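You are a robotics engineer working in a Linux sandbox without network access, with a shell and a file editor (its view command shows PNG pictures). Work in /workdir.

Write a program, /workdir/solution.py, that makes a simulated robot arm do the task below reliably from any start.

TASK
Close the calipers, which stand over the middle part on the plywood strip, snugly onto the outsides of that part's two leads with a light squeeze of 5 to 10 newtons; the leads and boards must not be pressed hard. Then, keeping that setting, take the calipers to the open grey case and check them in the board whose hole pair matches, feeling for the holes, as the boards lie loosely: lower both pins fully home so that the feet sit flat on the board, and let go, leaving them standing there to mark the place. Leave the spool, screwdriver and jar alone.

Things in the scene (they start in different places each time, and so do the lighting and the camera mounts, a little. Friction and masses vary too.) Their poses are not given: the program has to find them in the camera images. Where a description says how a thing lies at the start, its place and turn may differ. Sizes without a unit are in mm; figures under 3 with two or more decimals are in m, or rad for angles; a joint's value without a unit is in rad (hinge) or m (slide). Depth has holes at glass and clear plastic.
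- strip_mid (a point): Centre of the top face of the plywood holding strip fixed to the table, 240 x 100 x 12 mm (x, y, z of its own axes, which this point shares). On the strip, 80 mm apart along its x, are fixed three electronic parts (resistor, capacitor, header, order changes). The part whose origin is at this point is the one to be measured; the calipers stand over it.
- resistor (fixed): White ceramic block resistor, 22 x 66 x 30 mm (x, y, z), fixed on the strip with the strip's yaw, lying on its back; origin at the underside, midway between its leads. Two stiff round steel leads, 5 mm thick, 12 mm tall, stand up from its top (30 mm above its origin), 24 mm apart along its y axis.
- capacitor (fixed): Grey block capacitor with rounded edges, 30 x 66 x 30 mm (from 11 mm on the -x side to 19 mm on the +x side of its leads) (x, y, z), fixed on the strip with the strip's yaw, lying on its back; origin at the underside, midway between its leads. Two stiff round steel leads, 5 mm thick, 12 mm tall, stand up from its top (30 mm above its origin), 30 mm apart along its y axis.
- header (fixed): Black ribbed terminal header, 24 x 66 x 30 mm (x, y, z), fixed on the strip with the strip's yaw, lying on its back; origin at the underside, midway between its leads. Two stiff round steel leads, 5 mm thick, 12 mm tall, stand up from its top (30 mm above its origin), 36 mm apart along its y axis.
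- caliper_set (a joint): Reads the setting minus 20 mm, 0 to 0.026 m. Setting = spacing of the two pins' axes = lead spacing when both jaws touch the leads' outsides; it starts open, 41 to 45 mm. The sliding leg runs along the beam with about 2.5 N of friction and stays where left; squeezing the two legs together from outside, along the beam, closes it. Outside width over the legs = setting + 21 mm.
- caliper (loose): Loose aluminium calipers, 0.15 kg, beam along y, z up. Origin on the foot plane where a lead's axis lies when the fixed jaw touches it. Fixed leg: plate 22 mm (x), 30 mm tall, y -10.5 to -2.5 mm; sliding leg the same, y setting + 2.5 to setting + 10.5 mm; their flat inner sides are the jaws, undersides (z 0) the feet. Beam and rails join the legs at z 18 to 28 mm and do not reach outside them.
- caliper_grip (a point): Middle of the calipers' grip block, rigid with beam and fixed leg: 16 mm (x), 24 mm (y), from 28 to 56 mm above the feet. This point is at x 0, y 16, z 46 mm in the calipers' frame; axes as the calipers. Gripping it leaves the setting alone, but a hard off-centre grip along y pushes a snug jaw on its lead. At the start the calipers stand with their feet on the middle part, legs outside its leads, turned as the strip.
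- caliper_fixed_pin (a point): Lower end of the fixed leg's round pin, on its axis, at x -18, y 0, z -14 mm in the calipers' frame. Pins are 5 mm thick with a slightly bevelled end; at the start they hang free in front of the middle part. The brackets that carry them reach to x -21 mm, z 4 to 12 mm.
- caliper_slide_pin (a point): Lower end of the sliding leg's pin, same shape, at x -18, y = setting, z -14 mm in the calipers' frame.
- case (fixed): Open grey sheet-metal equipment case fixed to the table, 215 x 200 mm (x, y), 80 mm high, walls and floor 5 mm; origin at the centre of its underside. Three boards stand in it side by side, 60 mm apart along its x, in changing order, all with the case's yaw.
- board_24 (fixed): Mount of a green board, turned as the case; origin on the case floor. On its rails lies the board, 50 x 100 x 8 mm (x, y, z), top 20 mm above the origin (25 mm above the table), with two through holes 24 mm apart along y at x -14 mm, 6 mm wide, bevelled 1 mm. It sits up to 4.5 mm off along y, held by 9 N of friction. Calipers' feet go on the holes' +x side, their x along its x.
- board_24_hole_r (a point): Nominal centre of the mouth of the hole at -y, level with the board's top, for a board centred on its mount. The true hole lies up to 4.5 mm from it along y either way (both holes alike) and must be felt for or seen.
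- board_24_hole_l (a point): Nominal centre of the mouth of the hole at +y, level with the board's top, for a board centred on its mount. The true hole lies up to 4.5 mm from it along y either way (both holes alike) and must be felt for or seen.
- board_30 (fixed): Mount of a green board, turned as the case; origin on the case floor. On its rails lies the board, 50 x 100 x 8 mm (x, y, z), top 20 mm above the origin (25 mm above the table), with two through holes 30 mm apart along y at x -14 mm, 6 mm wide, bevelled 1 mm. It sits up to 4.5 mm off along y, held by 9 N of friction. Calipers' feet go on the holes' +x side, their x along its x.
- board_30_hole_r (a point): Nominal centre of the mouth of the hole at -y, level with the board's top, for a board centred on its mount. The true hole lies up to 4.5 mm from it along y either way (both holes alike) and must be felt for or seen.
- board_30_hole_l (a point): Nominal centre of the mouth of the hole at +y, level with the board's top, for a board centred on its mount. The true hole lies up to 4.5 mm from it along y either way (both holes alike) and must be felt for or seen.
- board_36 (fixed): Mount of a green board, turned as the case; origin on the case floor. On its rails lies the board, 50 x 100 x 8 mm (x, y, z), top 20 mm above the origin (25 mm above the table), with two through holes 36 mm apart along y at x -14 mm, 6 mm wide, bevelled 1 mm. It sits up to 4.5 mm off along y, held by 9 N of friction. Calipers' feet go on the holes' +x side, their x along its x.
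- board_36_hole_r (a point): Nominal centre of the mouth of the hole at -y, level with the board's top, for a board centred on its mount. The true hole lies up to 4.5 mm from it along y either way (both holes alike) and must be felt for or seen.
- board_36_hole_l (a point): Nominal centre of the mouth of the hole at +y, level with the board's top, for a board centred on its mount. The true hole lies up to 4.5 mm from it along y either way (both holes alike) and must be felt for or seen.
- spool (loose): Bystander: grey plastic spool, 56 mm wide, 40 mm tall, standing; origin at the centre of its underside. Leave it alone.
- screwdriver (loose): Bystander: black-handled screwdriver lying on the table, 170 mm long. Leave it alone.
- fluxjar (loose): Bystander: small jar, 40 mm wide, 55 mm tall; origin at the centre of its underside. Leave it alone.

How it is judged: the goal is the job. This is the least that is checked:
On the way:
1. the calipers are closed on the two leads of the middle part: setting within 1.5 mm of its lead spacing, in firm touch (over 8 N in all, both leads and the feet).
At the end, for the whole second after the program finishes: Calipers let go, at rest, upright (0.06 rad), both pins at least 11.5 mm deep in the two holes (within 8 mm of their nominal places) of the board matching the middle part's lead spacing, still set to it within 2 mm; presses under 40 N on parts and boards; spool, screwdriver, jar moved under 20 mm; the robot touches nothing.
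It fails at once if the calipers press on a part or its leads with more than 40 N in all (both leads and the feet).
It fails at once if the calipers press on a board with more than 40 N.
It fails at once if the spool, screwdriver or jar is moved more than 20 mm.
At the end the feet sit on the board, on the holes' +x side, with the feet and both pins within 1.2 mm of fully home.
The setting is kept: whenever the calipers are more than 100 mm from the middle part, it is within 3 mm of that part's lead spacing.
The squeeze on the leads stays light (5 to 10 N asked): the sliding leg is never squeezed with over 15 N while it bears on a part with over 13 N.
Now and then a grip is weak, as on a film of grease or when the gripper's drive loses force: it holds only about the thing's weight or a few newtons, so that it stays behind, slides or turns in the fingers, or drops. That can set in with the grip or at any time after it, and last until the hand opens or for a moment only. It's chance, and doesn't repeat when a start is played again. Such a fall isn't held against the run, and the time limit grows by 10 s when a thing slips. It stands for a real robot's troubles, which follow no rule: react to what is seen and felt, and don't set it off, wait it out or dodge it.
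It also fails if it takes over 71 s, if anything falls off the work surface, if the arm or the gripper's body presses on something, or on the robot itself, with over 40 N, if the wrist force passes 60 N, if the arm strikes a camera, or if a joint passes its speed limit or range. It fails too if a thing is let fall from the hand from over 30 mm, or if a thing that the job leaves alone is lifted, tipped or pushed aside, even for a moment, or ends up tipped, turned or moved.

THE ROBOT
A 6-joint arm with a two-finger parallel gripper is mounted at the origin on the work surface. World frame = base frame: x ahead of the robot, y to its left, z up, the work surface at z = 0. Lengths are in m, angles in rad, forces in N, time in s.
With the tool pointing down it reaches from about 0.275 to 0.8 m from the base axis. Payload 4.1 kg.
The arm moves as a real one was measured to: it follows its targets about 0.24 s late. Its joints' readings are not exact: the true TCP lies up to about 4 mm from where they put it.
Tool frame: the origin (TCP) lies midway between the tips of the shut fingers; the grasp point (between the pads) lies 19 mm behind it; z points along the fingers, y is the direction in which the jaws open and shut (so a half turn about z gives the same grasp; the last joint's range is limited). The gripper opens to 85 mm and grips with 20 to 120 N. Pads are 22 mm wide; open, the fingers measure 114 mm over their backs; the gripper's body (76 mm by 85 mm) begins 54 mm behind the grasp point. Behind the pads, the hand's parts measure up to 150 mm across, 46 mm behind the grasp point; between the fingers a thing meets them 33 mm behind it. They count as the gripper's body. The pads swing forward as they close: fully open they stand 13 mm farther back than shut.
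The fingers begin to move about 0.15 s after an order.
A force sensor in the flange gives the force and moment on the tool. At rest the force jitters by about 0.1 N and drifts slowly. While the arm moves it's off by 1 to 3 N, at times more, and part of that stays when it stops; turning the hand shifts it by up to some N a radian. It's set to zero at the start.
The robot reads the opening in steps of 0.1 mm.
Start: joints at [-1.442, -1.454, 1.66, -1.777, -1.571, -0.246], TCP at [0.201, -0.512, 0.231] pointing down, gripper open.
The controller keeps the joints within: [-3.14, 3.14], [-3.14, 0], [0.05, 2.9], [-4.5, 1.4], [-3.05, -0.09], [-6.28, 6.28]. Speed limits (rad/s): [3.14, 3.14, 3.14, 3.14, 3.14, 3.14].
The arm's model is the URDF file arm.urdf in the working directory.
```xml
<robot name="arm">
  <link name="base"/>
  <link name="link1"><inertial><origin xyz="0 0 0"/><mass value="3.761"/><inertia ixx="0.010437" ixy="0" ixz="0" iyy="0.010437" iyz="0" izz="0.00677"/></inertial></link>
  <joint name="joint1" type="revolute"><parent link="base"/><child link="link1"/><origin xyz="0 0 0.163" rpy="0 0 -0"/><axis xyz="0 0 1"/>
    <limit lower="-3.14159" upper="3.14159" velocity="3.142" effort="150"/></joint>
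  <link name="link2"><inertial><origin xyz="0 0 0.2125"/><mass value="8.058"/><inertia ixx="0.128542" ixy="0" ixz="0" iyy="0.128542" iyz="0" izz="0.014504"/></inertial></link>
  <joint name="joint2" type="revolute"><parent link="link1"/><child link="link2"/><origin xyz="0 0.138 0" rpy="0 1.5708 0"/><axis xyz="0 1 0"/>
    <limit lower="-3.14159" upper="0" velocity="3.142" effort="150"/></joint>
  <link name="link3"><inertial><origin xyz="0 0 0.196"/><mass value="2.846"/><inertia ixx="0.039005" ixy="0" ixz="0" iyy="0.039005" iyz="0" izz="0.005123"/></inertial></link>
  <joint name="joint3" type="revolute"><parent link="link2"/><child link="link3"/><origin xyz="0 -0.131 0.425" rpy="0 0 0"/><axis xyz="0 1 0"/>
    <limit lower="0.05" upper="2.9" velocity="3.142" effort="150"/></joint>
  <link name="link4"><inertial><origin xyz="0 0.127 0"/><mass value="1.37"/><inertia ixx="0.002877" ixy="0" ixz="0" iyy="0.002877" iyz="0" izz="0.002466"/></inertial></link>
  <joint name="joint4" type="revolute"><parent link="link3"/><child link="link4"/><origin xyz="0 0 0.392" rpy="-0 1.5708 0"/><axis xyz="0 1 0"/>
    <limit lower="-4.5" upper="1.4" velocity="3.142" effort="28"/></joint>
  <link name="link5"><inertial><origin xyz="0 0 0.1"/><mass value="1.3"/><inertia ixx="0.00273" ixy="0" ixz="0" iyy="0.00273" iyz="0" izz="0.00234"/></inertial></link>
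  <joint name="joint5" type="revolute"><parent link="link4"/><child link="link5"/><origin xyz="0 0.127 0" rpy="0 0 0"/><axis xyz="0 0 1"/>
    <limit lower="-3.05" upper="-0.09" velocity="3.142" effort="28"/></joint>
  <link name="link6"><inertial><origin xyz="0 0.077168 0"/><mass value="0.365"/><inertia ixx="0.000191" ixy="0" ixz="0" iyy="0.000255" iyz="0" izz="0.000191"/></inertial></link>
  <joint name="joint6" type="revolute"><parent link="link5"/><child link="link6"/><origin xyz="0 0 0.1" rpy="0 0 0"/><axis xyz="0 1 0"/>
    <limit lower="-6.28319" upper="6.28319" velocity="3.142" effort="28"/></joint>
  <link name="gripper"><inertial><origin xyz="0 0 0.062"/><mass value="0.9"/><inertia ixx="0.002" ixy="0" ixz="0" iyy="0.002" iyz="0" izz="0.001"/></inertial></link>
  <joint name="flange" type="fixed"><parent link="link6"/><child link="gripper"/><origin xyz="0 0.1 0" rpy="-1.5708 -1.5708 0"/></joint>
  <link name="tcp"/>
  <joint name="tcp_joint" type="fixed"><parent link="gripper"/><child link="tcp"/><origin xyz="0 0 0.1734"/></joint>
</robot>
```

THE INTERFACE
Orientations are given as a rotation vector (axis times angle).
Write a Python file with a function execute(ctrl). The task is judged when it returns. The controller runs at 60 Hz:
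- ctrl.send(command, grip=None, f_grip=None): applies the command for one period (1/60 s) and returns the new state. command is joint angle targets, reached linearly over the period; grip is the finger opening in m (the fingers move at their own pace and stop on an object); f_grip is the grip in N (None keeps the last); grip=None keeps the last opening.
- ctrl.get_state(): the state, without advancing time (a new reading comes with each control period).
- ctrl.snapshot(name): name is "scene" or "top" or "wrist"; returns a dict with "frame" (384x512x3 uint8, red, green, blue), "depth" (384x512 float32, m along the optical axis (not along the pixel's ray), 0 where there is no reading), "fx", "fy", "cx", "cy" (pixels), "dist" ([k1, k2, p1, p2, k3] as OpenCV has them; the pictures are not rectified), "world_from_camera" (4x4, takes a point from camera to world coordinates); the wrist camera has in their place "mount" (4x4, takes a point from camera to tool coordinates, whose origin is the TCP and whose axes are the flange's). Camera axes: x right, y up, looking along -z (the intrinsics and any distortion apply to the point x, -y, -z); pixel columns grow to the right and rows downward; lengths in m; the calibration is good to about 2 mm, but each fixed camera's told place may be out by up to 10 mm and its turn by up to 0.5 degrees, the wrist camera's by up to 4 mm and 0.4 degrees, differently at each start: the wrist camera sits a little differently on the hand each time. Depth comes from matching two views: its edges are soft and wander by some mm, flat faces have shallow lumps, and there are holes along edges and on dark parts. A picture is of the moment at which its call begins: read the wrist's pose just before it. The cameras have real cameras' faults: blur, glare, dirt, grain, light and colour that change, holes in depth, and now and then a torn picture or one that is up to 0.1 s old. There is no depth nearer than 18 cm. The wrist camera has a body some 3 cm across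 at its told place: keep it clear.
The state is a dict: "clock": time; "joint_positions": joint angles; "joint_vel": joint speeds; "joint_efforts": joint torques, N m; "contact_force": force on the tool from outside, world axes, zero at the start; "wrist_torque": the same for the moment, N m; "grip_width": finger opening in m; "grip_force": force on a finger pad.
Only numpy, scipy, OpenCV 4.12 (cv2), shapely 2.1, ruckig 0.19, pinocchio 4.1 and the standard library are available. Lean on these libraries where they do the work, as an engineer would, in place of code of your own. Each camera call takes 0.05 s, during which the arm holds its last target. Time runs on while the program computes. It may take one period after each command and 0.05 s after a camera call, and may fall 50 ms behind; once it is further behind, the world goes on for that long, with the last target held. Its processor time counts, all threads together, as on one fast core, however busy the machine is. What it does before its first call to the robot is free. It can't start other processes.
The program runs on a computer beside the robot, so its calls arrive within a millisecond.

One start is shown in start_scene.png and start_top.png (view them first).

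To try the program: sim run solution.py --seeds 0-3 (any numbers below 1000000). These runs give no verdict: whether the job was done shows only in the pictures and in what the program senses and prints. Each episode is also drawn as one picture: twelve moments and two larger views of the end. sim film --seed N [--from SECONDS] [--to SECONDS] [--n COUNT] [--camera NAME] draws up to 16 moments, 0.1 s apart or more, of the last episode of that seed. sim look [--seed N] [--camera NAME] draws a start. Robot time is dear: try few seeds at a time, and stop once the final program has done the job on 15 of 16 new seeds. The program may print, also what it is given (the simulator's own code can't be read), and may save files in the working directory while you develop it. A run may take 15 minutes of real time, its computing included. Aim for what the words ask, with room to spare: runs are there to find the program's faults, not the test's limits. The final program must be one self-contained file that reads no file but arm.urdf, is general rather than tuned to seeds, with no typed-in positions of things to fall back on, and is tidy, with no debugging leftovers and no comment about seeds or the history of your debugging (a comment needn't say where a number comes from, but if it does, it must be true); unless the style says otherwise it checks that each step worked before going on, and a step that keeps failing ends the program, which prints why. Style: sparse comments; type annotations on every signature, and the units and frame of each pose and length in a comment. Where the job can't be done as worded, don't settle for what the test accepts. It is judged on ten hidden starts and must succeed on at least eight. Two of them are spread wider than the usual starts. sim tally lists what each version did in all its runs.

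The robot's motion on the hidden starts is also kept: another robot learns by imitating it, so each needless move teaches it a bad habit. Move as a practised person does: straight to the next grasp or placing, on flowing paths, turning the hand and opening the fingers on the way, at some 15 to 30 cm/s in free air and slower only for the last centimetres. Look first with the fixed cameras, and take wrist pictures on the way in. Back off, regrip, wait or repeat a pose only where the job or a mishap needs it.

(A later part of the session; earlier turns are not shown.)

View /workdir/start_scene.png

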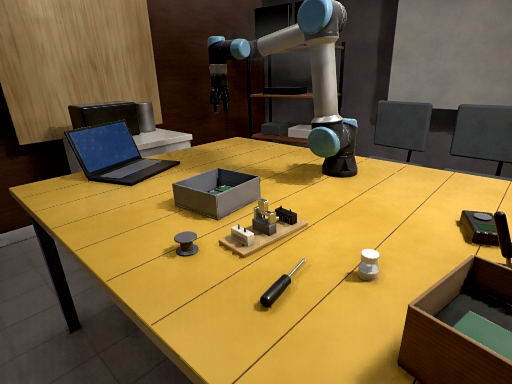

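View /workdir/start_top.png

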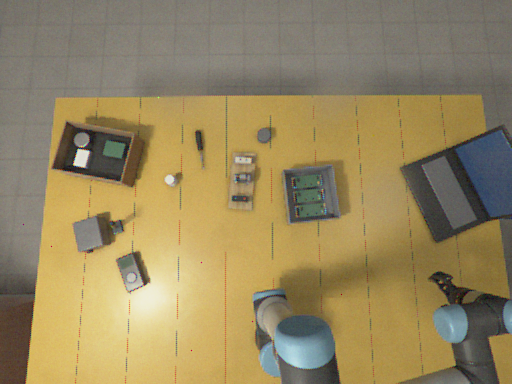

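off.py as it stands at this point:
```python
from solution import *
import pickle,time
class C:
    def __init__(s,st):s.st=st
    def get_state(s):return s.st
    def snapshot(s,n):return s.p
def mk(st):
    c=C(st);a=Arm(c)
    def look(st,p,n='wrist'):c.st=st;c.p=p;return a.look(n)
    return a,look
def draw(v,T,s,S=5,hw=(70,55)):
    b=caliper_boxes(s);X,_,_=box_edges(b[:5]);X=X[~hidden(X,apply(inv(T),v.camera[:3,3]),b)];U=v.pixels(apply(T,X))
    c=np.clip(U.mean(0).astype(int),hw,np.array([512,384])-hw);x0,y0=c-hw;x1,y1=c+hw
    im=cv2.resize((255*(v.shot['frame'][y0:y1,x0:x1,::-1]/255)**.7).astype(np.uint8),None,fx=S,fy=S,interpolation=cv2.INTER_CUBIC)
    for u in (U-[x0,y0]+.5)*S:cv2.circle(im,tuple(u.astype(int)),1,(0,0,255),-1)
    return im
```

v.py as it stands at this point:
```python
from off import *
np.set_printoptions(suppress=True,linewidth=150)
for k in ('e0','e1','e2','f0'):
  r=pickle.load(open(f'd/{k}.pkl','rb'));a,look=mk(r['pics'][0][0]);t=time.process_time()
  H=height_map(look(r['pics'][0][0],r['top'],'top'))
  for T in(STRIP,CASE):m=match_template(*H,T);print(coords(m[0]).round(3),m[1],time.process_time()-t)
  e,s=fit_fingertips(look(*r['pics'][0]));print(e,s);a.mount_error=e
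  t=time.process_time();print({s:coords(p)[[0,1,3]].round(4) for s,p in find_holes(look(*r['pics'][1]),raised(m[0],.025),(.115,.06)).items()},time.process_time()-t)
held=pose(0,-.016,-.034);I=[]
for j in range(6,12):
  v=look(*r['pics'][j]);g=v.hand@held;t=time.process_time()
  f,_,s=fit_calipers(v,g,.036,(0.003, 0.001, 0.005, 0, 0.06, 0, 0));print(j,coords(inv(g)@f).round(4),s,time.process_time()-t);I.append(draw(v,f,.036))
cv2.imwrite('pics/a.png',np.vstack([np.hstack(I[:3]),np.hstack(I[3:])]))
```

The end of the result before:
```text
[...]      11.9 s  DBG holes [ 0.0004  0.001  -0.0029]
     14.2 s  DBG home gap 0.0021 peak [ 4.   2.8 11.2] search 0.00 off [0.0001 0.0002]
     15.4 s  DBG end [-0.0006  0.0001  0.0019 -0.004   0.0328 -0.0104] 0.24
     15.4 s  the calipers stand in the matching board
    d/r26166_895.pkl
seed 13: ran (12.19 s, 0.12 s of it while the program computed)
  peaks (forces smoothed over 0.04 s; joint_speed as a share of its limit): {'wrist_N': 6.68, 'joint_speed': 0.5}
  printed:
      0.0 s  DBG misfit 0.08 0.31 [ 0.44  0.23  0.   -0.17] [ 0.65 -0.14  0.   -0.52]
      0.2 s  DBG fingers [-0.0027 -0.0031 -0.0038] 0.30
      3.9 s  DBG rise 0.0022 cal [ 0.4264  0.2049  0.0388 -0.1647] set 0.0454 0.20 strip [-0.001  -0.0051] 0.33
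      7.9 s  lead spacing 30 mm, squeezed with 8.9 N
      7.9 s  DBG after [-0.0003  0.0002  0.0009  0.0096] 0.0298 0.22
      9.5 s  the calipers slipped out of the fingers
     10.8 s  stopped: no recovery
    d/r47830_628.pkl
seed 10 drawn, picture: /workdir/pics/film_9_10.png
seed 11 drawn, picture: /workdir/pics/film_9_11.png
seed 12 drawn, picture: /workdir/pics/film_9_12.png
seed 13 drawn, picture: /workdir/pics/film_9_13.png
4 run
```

```bash
cd /workdir; cat > lg.py <<'E'
from off import *
import sys
np.set_printoptions(suppress=True,linewidth=150)
L,P=pickle.load(open(sys.argv[1],'rb'));a,look=mk(L[0][2]);t0,t1,k=map(float,sys.argv[2:5])
for q,g,s in [l for l in L if t0<=l[2]['clock']<=t1][::int(k)]:
    H=a.forward(s['joint_positions']);print(f"{s['clock']:.2f}",(H[:3,3]*1e3).round(1),f"{g*1e3:.2f} {s['grip_width']*1e3:.2f} {s['grip_force']:.1f}",(s['contact_force']@H[:3,:3]).round(1))
I=[p['frame'][...,::-1] for n,st,p in P if n=='wrist'][1:];I+=[I[0]*0]*(-len(I)%4)
cv2.imwrite(sys.argv[5] if len(sys.argv)>5 else 'pics/a.png',np.vstack([np.hstack(I[i:i+4]) for i in range(0,len(I),4)]))
E
python3 lg.py d/r79861_641.pkl 8.6 10 3 pics/a.png; echo;python3 lg.py d/r47830_628.pkl 4.6 9.6 4 pics/b.png; python3 -c "
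import cv2,numpy as np;cv2.imwrite('pics/a.png',np.vstack([cv2.imread('pics/a.png'),cv2.imread('pics/b.png')]))"
```

View /workdir/pics/a.png

View /workdir/pics/film_9_11.png

```text
8.61 [545.7 125.6  57.6] 57.58 57.57 0.0 [2.2 1.1 0.7]
8.66 [545.7 126.   59.5] 57.58 57.57 0.0 [2.4 1.2 0.2]
8.71 [545.7 126.6  62.1] 57.58 57.57 0.0 [ 2.7  1.7 -1. ]
8.76 [545.7 127.3  65. ] 57.58 57.57 0.0 [ 1.9  1.2 -0.2]
8.81 [545.8 127.9  67.8] 57.58 57.57 0.0 [ 2.3  0.6 -0.9]
8.86 [545.8 128.5  70.3] 57.58 57.57 0.0 [2.4 1.6 0.1]
8.91 [545.8 128.9  72. ] 14.00 57.57 0.0 [2.5 1.1 0.2]
8.96 [545.8 129.1  73.1] 14.00 57.57 0.0 [2.5 1.3 0.2]
9.01 [545.8 129.2  73.6] 14.00 57.57 0.0 [ 3.   1.6 -0.1]
9.06 [545.7 129.3  73.9] 14.00 51.74 0.0 [ 3.6  1.1 -0.4]
9.11 [545.7 129.3  74. ] 14.00 44.35 0.0 [ 3.5  0.8 -0.3]
9.16 [545.7 129.4  74.1] 14.00 36.85 0.0 [ 3.3  0.8 -0.4]
9.21 [545.7 129.4  74.2] 14.00 29.34 1.0 [2.8 0.5 0.8]
9.26 [546.  129.5  74.5] 14.00 23.30 40.5 [ 2.6 -1.   2.9]
9.31 [546.  129.4  74.6] 14.00 23.30 41.3 [2.9 1.6 2.8]
9.36 [545.9 129.4  74.6] 14.00 23.30 41.3 [3.2 1.6 2.1]
9.41 [545.9 129.4  74.6] 14.00 23.30 40.5 [ 4.3  2.  -1.6]
9.46 [545.6 129.4  74.9] 14.00 23.30 39.5 [ 2.9  2.3 -4.3]
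9.51 [545.5 129.5  76. ] 14.00 23.63 19.3 [ 2.8  2.  -3.7]
9.56 [545.5 129.5  78.3] 14.00 23.86 7.6 [ 2.3  2.6 -2.6]
9.61 [545.5 129.5  82.1] 14.00 23.86 5.8 [ 2.3  2.9 -2.2]
9.66 [545.6 129.4  87.3] 14.00 23.86 4.9 [ 3.   2.5 -1.2]
9.71 [545.7 129.4  93.8] 14.00 23.86 3.7 [ 2.3  1.5 -1.1]
9.76 [545.9 129.4 101.2] 14.00 23.41 0.2 [ 2.5  1.6 -0.4]
9.81 [546.  129.4 109.3] 14.00 15.57 0.0 [ 1.9  1.2 -0.7]
9.86 [546.1 129.4 117.5] 14.00 14.00 0.0 [ 1.9  1.4 -0.1]
9.91 [546.2 129.4 125.5] 14.00 14.00 0.0 [ 3.2  1.4 -0.2]
9.96 [546.3 129.4 132.7] 14.00 14.00 0.0 [2.7 1.2 0.9]

4.61 [431.9 227.1 100.4] 80.40 80.42 0.0 [4.5 2.5 0.7]
4.67 [431.1 226.8  91.6] 80.40 80.42 0.0 [4.5 3.  1. ]
4.74 [430.8 226.6  82.8] 80.40 80.42 0.0 [3.9 2.9 0.1]
4.81 [430.6 226.5  74.1] 80.40 80.42 0.0 [4.7 2.8 0.8]
4.88 [430.4 226.4  65.9] 80.40 80.42 0.0 [4.4 2.8 0.2]
4.94 [430.2 226.4  59.2] 80.40 80.42 0.0 [ 4.3  2.4 -0.4]
5.01 [430.1 226.3  54.7] 70.40 80.42 0.0 [4.5 2.4 0.1]
5.08 [430.  226.3  52.2] 70.40 80.42 0.0 [5.1 2.5 0.3]
5.14 [430.  226.3  51. ] 70.40 76.94 0.0 [5.  2.9 0.3]
5.21 [430.  226.3  50.5] 70.40 70.56 0.0 [4.4 3.  0.9]
5.28 [430.  226.3  50.3] 70.40 70.45 0.0 [4.4 3.3 0.7]
5.34 [430.  226.3  50.2] 69.97 70.45 0.0 [4.3 2.8 0.9]
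5.41 [430.  226.3  50.1] 69.10 70.45 0.0 [4.2 2.8 0.4]
5.47 [430.  226.3  50.3] 68.24 70.22 0.0 [4.1 3.  0.7]
5.54 [430.  226.3  50.5] 67.37 69.44 0.0 [4.5 3.1 0.7]
5.61 [430.  226.3  50.7] 66.50 68.54 0.0 [4.5 2.7 0.8]
5.67 [430.  226.3  50.9] 65.64 67.65 0.0 [4.9 2.7 0.4]
5.74 [430.  226.3  51.2] 64.77 66.86 0.0 [4.9 2.8 0.6]
5.81 [430.  226.3  51.4] 63.90 65.97 2.7 [5.  3.2 0.6]
5.88 [430.  226.3  51.6] 63.04 65.18 2.7 [5.  3.3 0.5]
5.94 [430.  226.3  51.9] 62.17 64.29 2.7 [4.2 3.5 0.2]
6.01 [430.  226.3  52.1] 61.30 63.39 2.7 [4.5 3.5 0.3]
6.08 [430.  226.3  52.3] 60.44 62.50 2.7 [4.4 3.3 0.3]
6.14 [430.  226.3  52.5] 59.57 61.71 2.7 [4.  3.6 0.2]
6.21 [430.  226.3  52.7] 58.70 60.82 2.7 [4.5 3.8 0.7]
6.28 [430.  226.3  52.9] 57.84 59.92 2.7 [4.1 3.6 1. ]
6.34 [430.  226.4  53.1] 56.97 59.02 2.7 [4.6 3.7 0.7]
6.41 [430.  226.4  53.3] 56.50 58.24 2.7 [4.7 3.6 0.6]
6.47 [430.  226.4  53.5] 56.50 57.34 2.8 [4.7 3.3 1.1]
6.54 [430.1 226.4  53.7] 56.50 56.56 2.8 [5.1 3.1 2.4]
6.61 [430.1 226.4  53.7] 56.50 56.56 2.7 [5.3 3.2 1.6]
6.67 [430.1 226.4  53.7] 55.63 56.56 2.7 [5.2 3.2 1.1]
6.74 [430.  226.4  53.7] 54.77 56.56 2.5 [ 4.6  3.3 -0.4]
6.81 [430.  226.4  53.8] 53.90 56.00 2.7 [4.6 2.8 0. ]
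6.88 [430.  226.4  54. ] 53.03 55.10 2.7 [4.5 2.8 0.2]
6.94 [430.  226.4  54.2] 52.17 54.21 2.7 [4.5 3.3 0.2]
7.01 [430.  226.4  54.4] 51.30 53.42 2.7 [5.  2.7 0.4]
7.08 [430.  226.4  54.5] 50.50 52.53 2.7 [5.2 3.1 0.6]
7.14 [430.  226.3  54.7] 50.50 51.74 4.2 [5.4 0.2 1.6]
7.21 [430.  226.   54.8] 50.50 50.85 6.3 [ 3.7 -3.4  4.7]
7.28 [430.  225.9  54.9] 50.50 50.62 8.1 [ 4.4 -1.9  3.2]
7.34 [430.  225.9  54.9] 50.50 50.62 8.0 [ 4.8 -0.3  2.3]
7.41 [430.  225.8  54.9] 50.50 50.62 7.9 [5.1 1.3 1.5]
7.47 [430.  225.8  54.9] 50.50 50.62 7.8 [5.4 2.5 1.1]
7.54 [430.  225.8  54.9] 50.40 50.62 7.8 [5.8 3.5 0.6]
7.61 [430.  225.8  54.9] 50.40 50.62 7.8 [5.9 3.8 0. ]
7.67 [430.  225.7  54.9] 50.40 50.62 8.9 [6.  3.8 0.5]
7.74 [430.  225.7  54.9] 50.40 50.51 8.9 [5.8 3.7 0.7]
7.81 [430.  225.8  54.9] 50.40 50.51 8.9 [5.9 3.9 0.6]
7.88 [430.  225.8  54.9] 50.40 50.51 8.9 [5.7 3.7 0.7]
7.99 [429.9 225.8  54.9] 57.51 50.51 8.9 [5.4 3.4 0.7]
8.06 [429.9 225.8  54.9] 57.51 50.51 8.9 [5.3 3.5 0.8]
8.12 [429.9 225.8  54.8] 57.51 54.10 0.0 [4.9 2.6 0.5]
8.19 [429.9 225.7  54.8] 57.51 57.46 0.0 [5.1 3.  0.6]
8.26 [429.8 225.7  55.1] 57.51 57.46 0.0 [ 5.1  3.2 -0.1]
8.32 [429.8 225.8  56.2] 57.51 57.46 0.0 [ 5.1  3.3 -0.4]
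8.39 [429.8 225.9  58.7] 57.51 57.46 0.0 [ 5.2  3.1 -0.3]
8.46 [429.8 226.1  62.5] 57.51 57.46 0.0 [ 5.1  3.6 -0.2]
8.53 [429.9 226.4  66.8] 57.51 57.46 0.0 [4.7 2.3 0.1]
8.59 [429.9 226.6  70.7] 57.51 57.46 0.0 [ 4.4  2.7 -0.5]
8.66 [430.  226.7  73.4] 14.00 57.46 0.0 [5.2 2.6 0. ]
8.72 [429.9 226.8  74.8] 14.00 57.46 0.0 [5.2 2.2 0.6]
8.79 [429.9 226.8  75.4] 14.00 56.11 0.0 [4.9 2.4 0.3]
8.86 [429.8 226.8  75.7] 14.00 46.82 0.0 [4.7 2.5 0. ]
8.93 [429.8 226.8  75.8] 14.00 36.85 0.0 [ 4.4  2.7 -0.1]
8.99 [429.8 226.8  75.9] 14.00 26.77 0.0 [ 4.8  2.5 -0.1]
9.06 [429.9 226.9  76. ] 14.00 23.18 40.4 [5.1 3.7 0.4]
9.12 [429.9 226.9  76. ] 14.00 23.18 40.4 [5.4 3.7 0.4]
9.19 [429.7 226.9  76.2] 14.00 23.18 40.2 [ 4.6  4.5 -2.8]
9.26 [429.6 226.9  77.2] 14.00 23.18 39.8 [ 4.8  4.2 -2.9]
9.32 [429.6 226.9  80.1] 14.00 23.74 10.7 [ 4.5  3.4 -2.9]
9.39 [429.7 226.9  85.4] 14.00 23.74 8.3 [ 4.   3.2 -2. ]
9.46 [429.8 226.9  93.2] 14.00 23.74 6.0 [ 5.   3.3 -0.3]
9.53 [430.  226.9 102.8] 14.00 21.17 0.0 [ 5.5  2.1 -0. ]
9.59 [430.2 226.9 113.5] 14.00 14.22 0.0 [ 4.5  3.5 -0.6]
```

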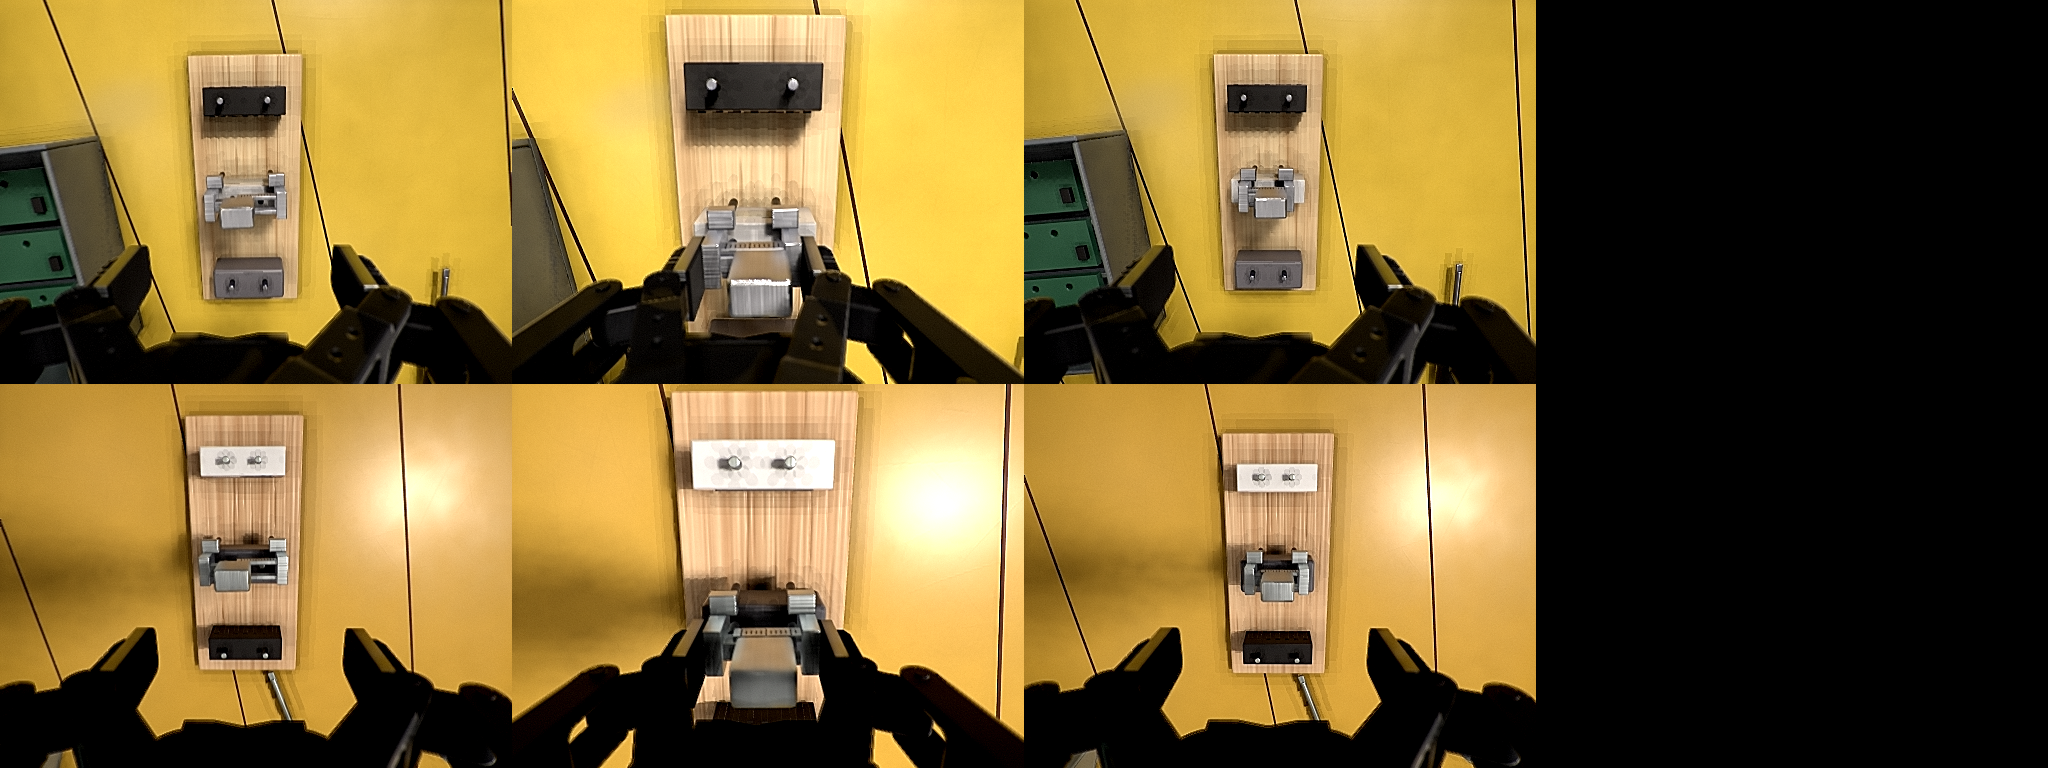

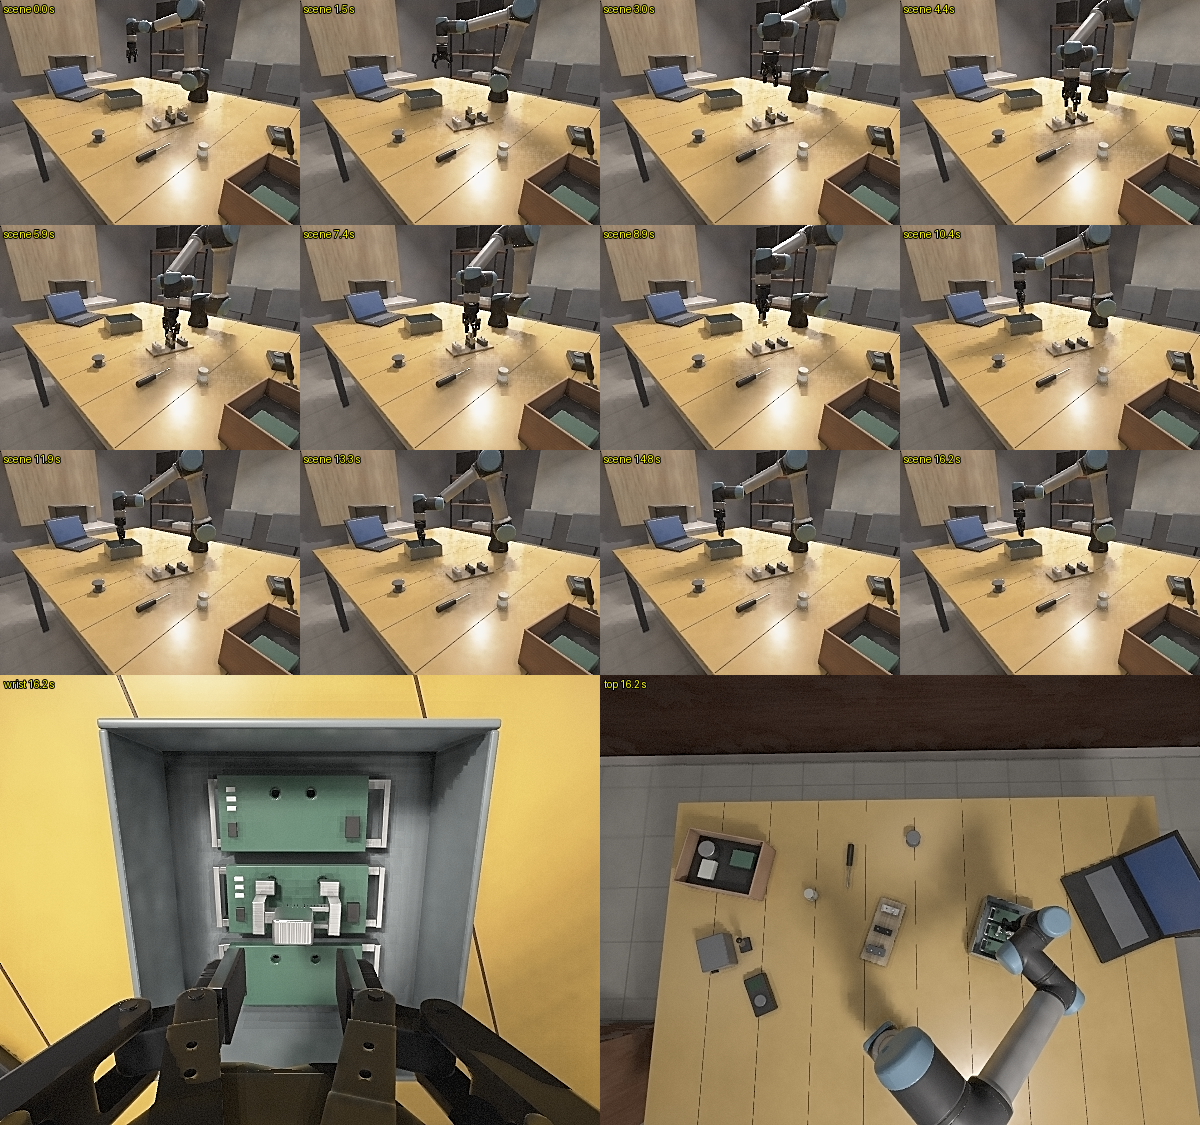

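```bash
cd /workdir; cat > v.py <<'E'
from off import *
np.set_printoptions(suppress=True,linewidth=150)
I=[]
for f in('r44819_869','r26166_895'):
  L,P=pickle.load(open(f'd/{f}.pkl','rb'));a,look=mk(L[0][2]);a.mount_error=fit_fingertips(look(*P[1][1:]))[0]
  I.append(np.hstack([cv2.resize(P[j][2]['frame'][:300,80:430,::-1],None,fx=2,fy=2) for j in(4,5,6)]))
  for j in(4,5):
    v=look(*P[j][1:]);g=v.hand@pose(0,-.016,-.033);pv=pose(*GRIP_POINT)
    for dz,dp in((0,0),(.003,0),(.006,0),(.01,0),(.016,0),(0,.05),(0,.1),(0,-.1),(0,.2),(.008,.15),(.008,-.3)):
      g2=g@pv@pose(z=dz,pitch=dp)@inv(pv)
      T,_,s=fit_calipers(v,g2,.036,(.003,.001,.007,0,.1,0,0));print(j,dz,dp,round(s,3),coords(inv(g@pv)@T@pv)[[0,2,4]].round(4))
cv2.imwrite('pics/a.png',np.vstack(I))
E
python3 v.py
```

View /workdir/pics/a.png

```text
4 0 0 0.187 [-0.      0.0006  0.001 ]
4 0.003 0 0.185 [-0.0002  0.0012 -0.0031]
4 0.006 0 0.183 [0.     0.0007 0.0069]
4 0.01 0 0.183 [-0.0004  0.0016 -0.0058]
4 0.016 0 0.178 [-0.0003  0.0015 -0.0049]
4 0 0.05 0.187 [-0.0002  0.001  -0.0028]
4 0 0.1 0.183 [0.     0.0004 0.0053]
4 0 -0.1 0.186 [-0.      0.0008 -0.0025]
4 0 0.2 0.176 [0.0001 0.0005 0.0025]
4 0.008 0.15 0.176 [-0.0002  0.0011 -0.0032]
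4 0.008 -0.3 0.048 [ 0.0024  0.0056 -0.3506]
5 0 0 0.2 [ 0.0002  0.0001 -0.0077]
5 0.003 0 0.199 [ 0.0002 -0.0001 -0.011 ]
5 0.006 0 0.195 [ 0.0002  0.0001 -0.0096]
5 0.01 0 0.195 [ 0.0001  0.0001 -0.0087]
5 0.016 0 0.182 [-0.      0.0003 -0.0068]
5 0 0.05 0.199 [ 0.0002  0.0001 -0.0095]
5 0 0.1 0.196 [ 0.0003 -0.0001 -0.0054]
5 0 -0.1 0.197 [ 0.0004 -0.0006 -0.0037]
5 0 0.2 0.186 [ 0.0005 -0.0008 -0.0015]
5 0.008 0.15 0.188 [ 0.0005 -0.0007  0.0015]
5 0.008 -0.3 0.068 [-0.0023  0.0067 -0.2512]
4 0 0 0.197 [ 0.0004 -0.001  -0.0012]
4 0.003 0 0.197 [ 0.0005 -0.0015  0.0093]
4 0.006 0 0.197 [ 0.0006 -0.0015  0.0027]
4 0.01 0 0.196 [ 0.0005 -0.0013  0.0015]
4 0.016 0 0.19 [ 0.0002 -0.0004  0.0001]
4 0 0.05 0.196 [ 0.0005 -0.0013  0.0038]
4 0 0.1 0.194 [ 0.0004 -0.001   0.0071]
4 0 -0.1 0.193 [ 0.0005 -0.0013  0.0076]
4 0 0.2 0.185 [ 0.0007 -0.0019  0.0146]
4 0.008 0.15 0.191 [ 0.0003 -0.001   0.002 ]
4 0.008 -0.3 0.05 [-0.0013  0.019  -0.3031]
5 0 0 0.206 [-0.     -0.0002 -0.0063]
5 0.003 0 0.202 [-0.0002  0.0001 -0.0057]
5 0.006 0 0.206 [-0.0001  0.     -0.0096]
5 0.01 0 0.203 [ 0.0002 -0.0007 -0.0035]
5 0.016 0 0.175 [-0.0005  0.0011 -0.0327]
5 0 0.05 0.202 [ 0.0003 -0.0009 -0.0053]
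5 0 0.1 0.203 [ 0.     -0.0002 -0.0079]
5 0 -0.1 0.2 [ 0.     -0.0003 -0.0047]
5 0 0.2 0.163 [ 0.0013 -0.0003  0.0598]
5 0.008 0.15 0.195 [ 0.     -0.0002 -0.0111]
5 0.008 -0.3 0.076 [ 0.0018  0.0058 -0.2904]
```

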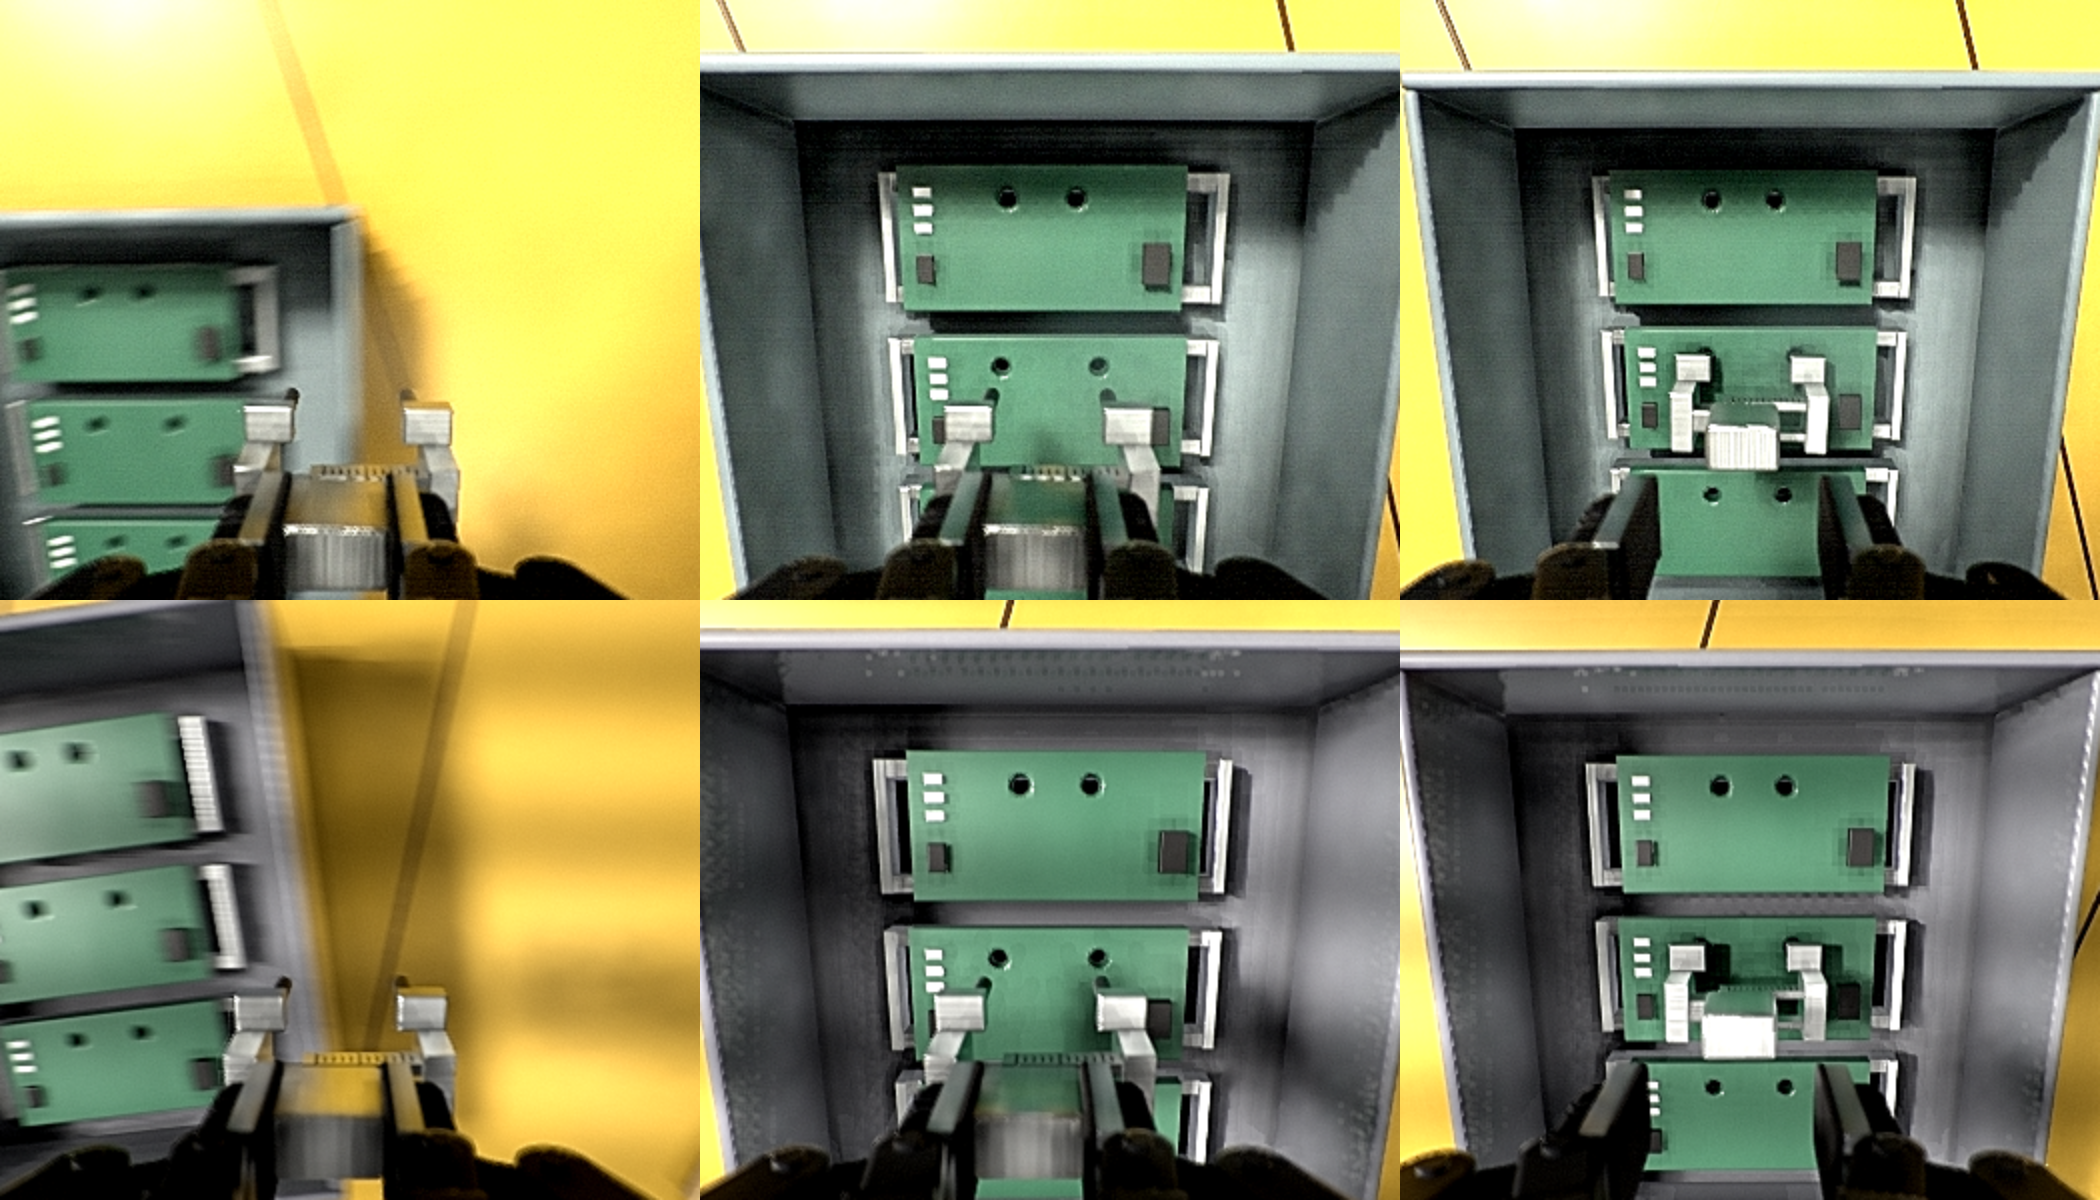

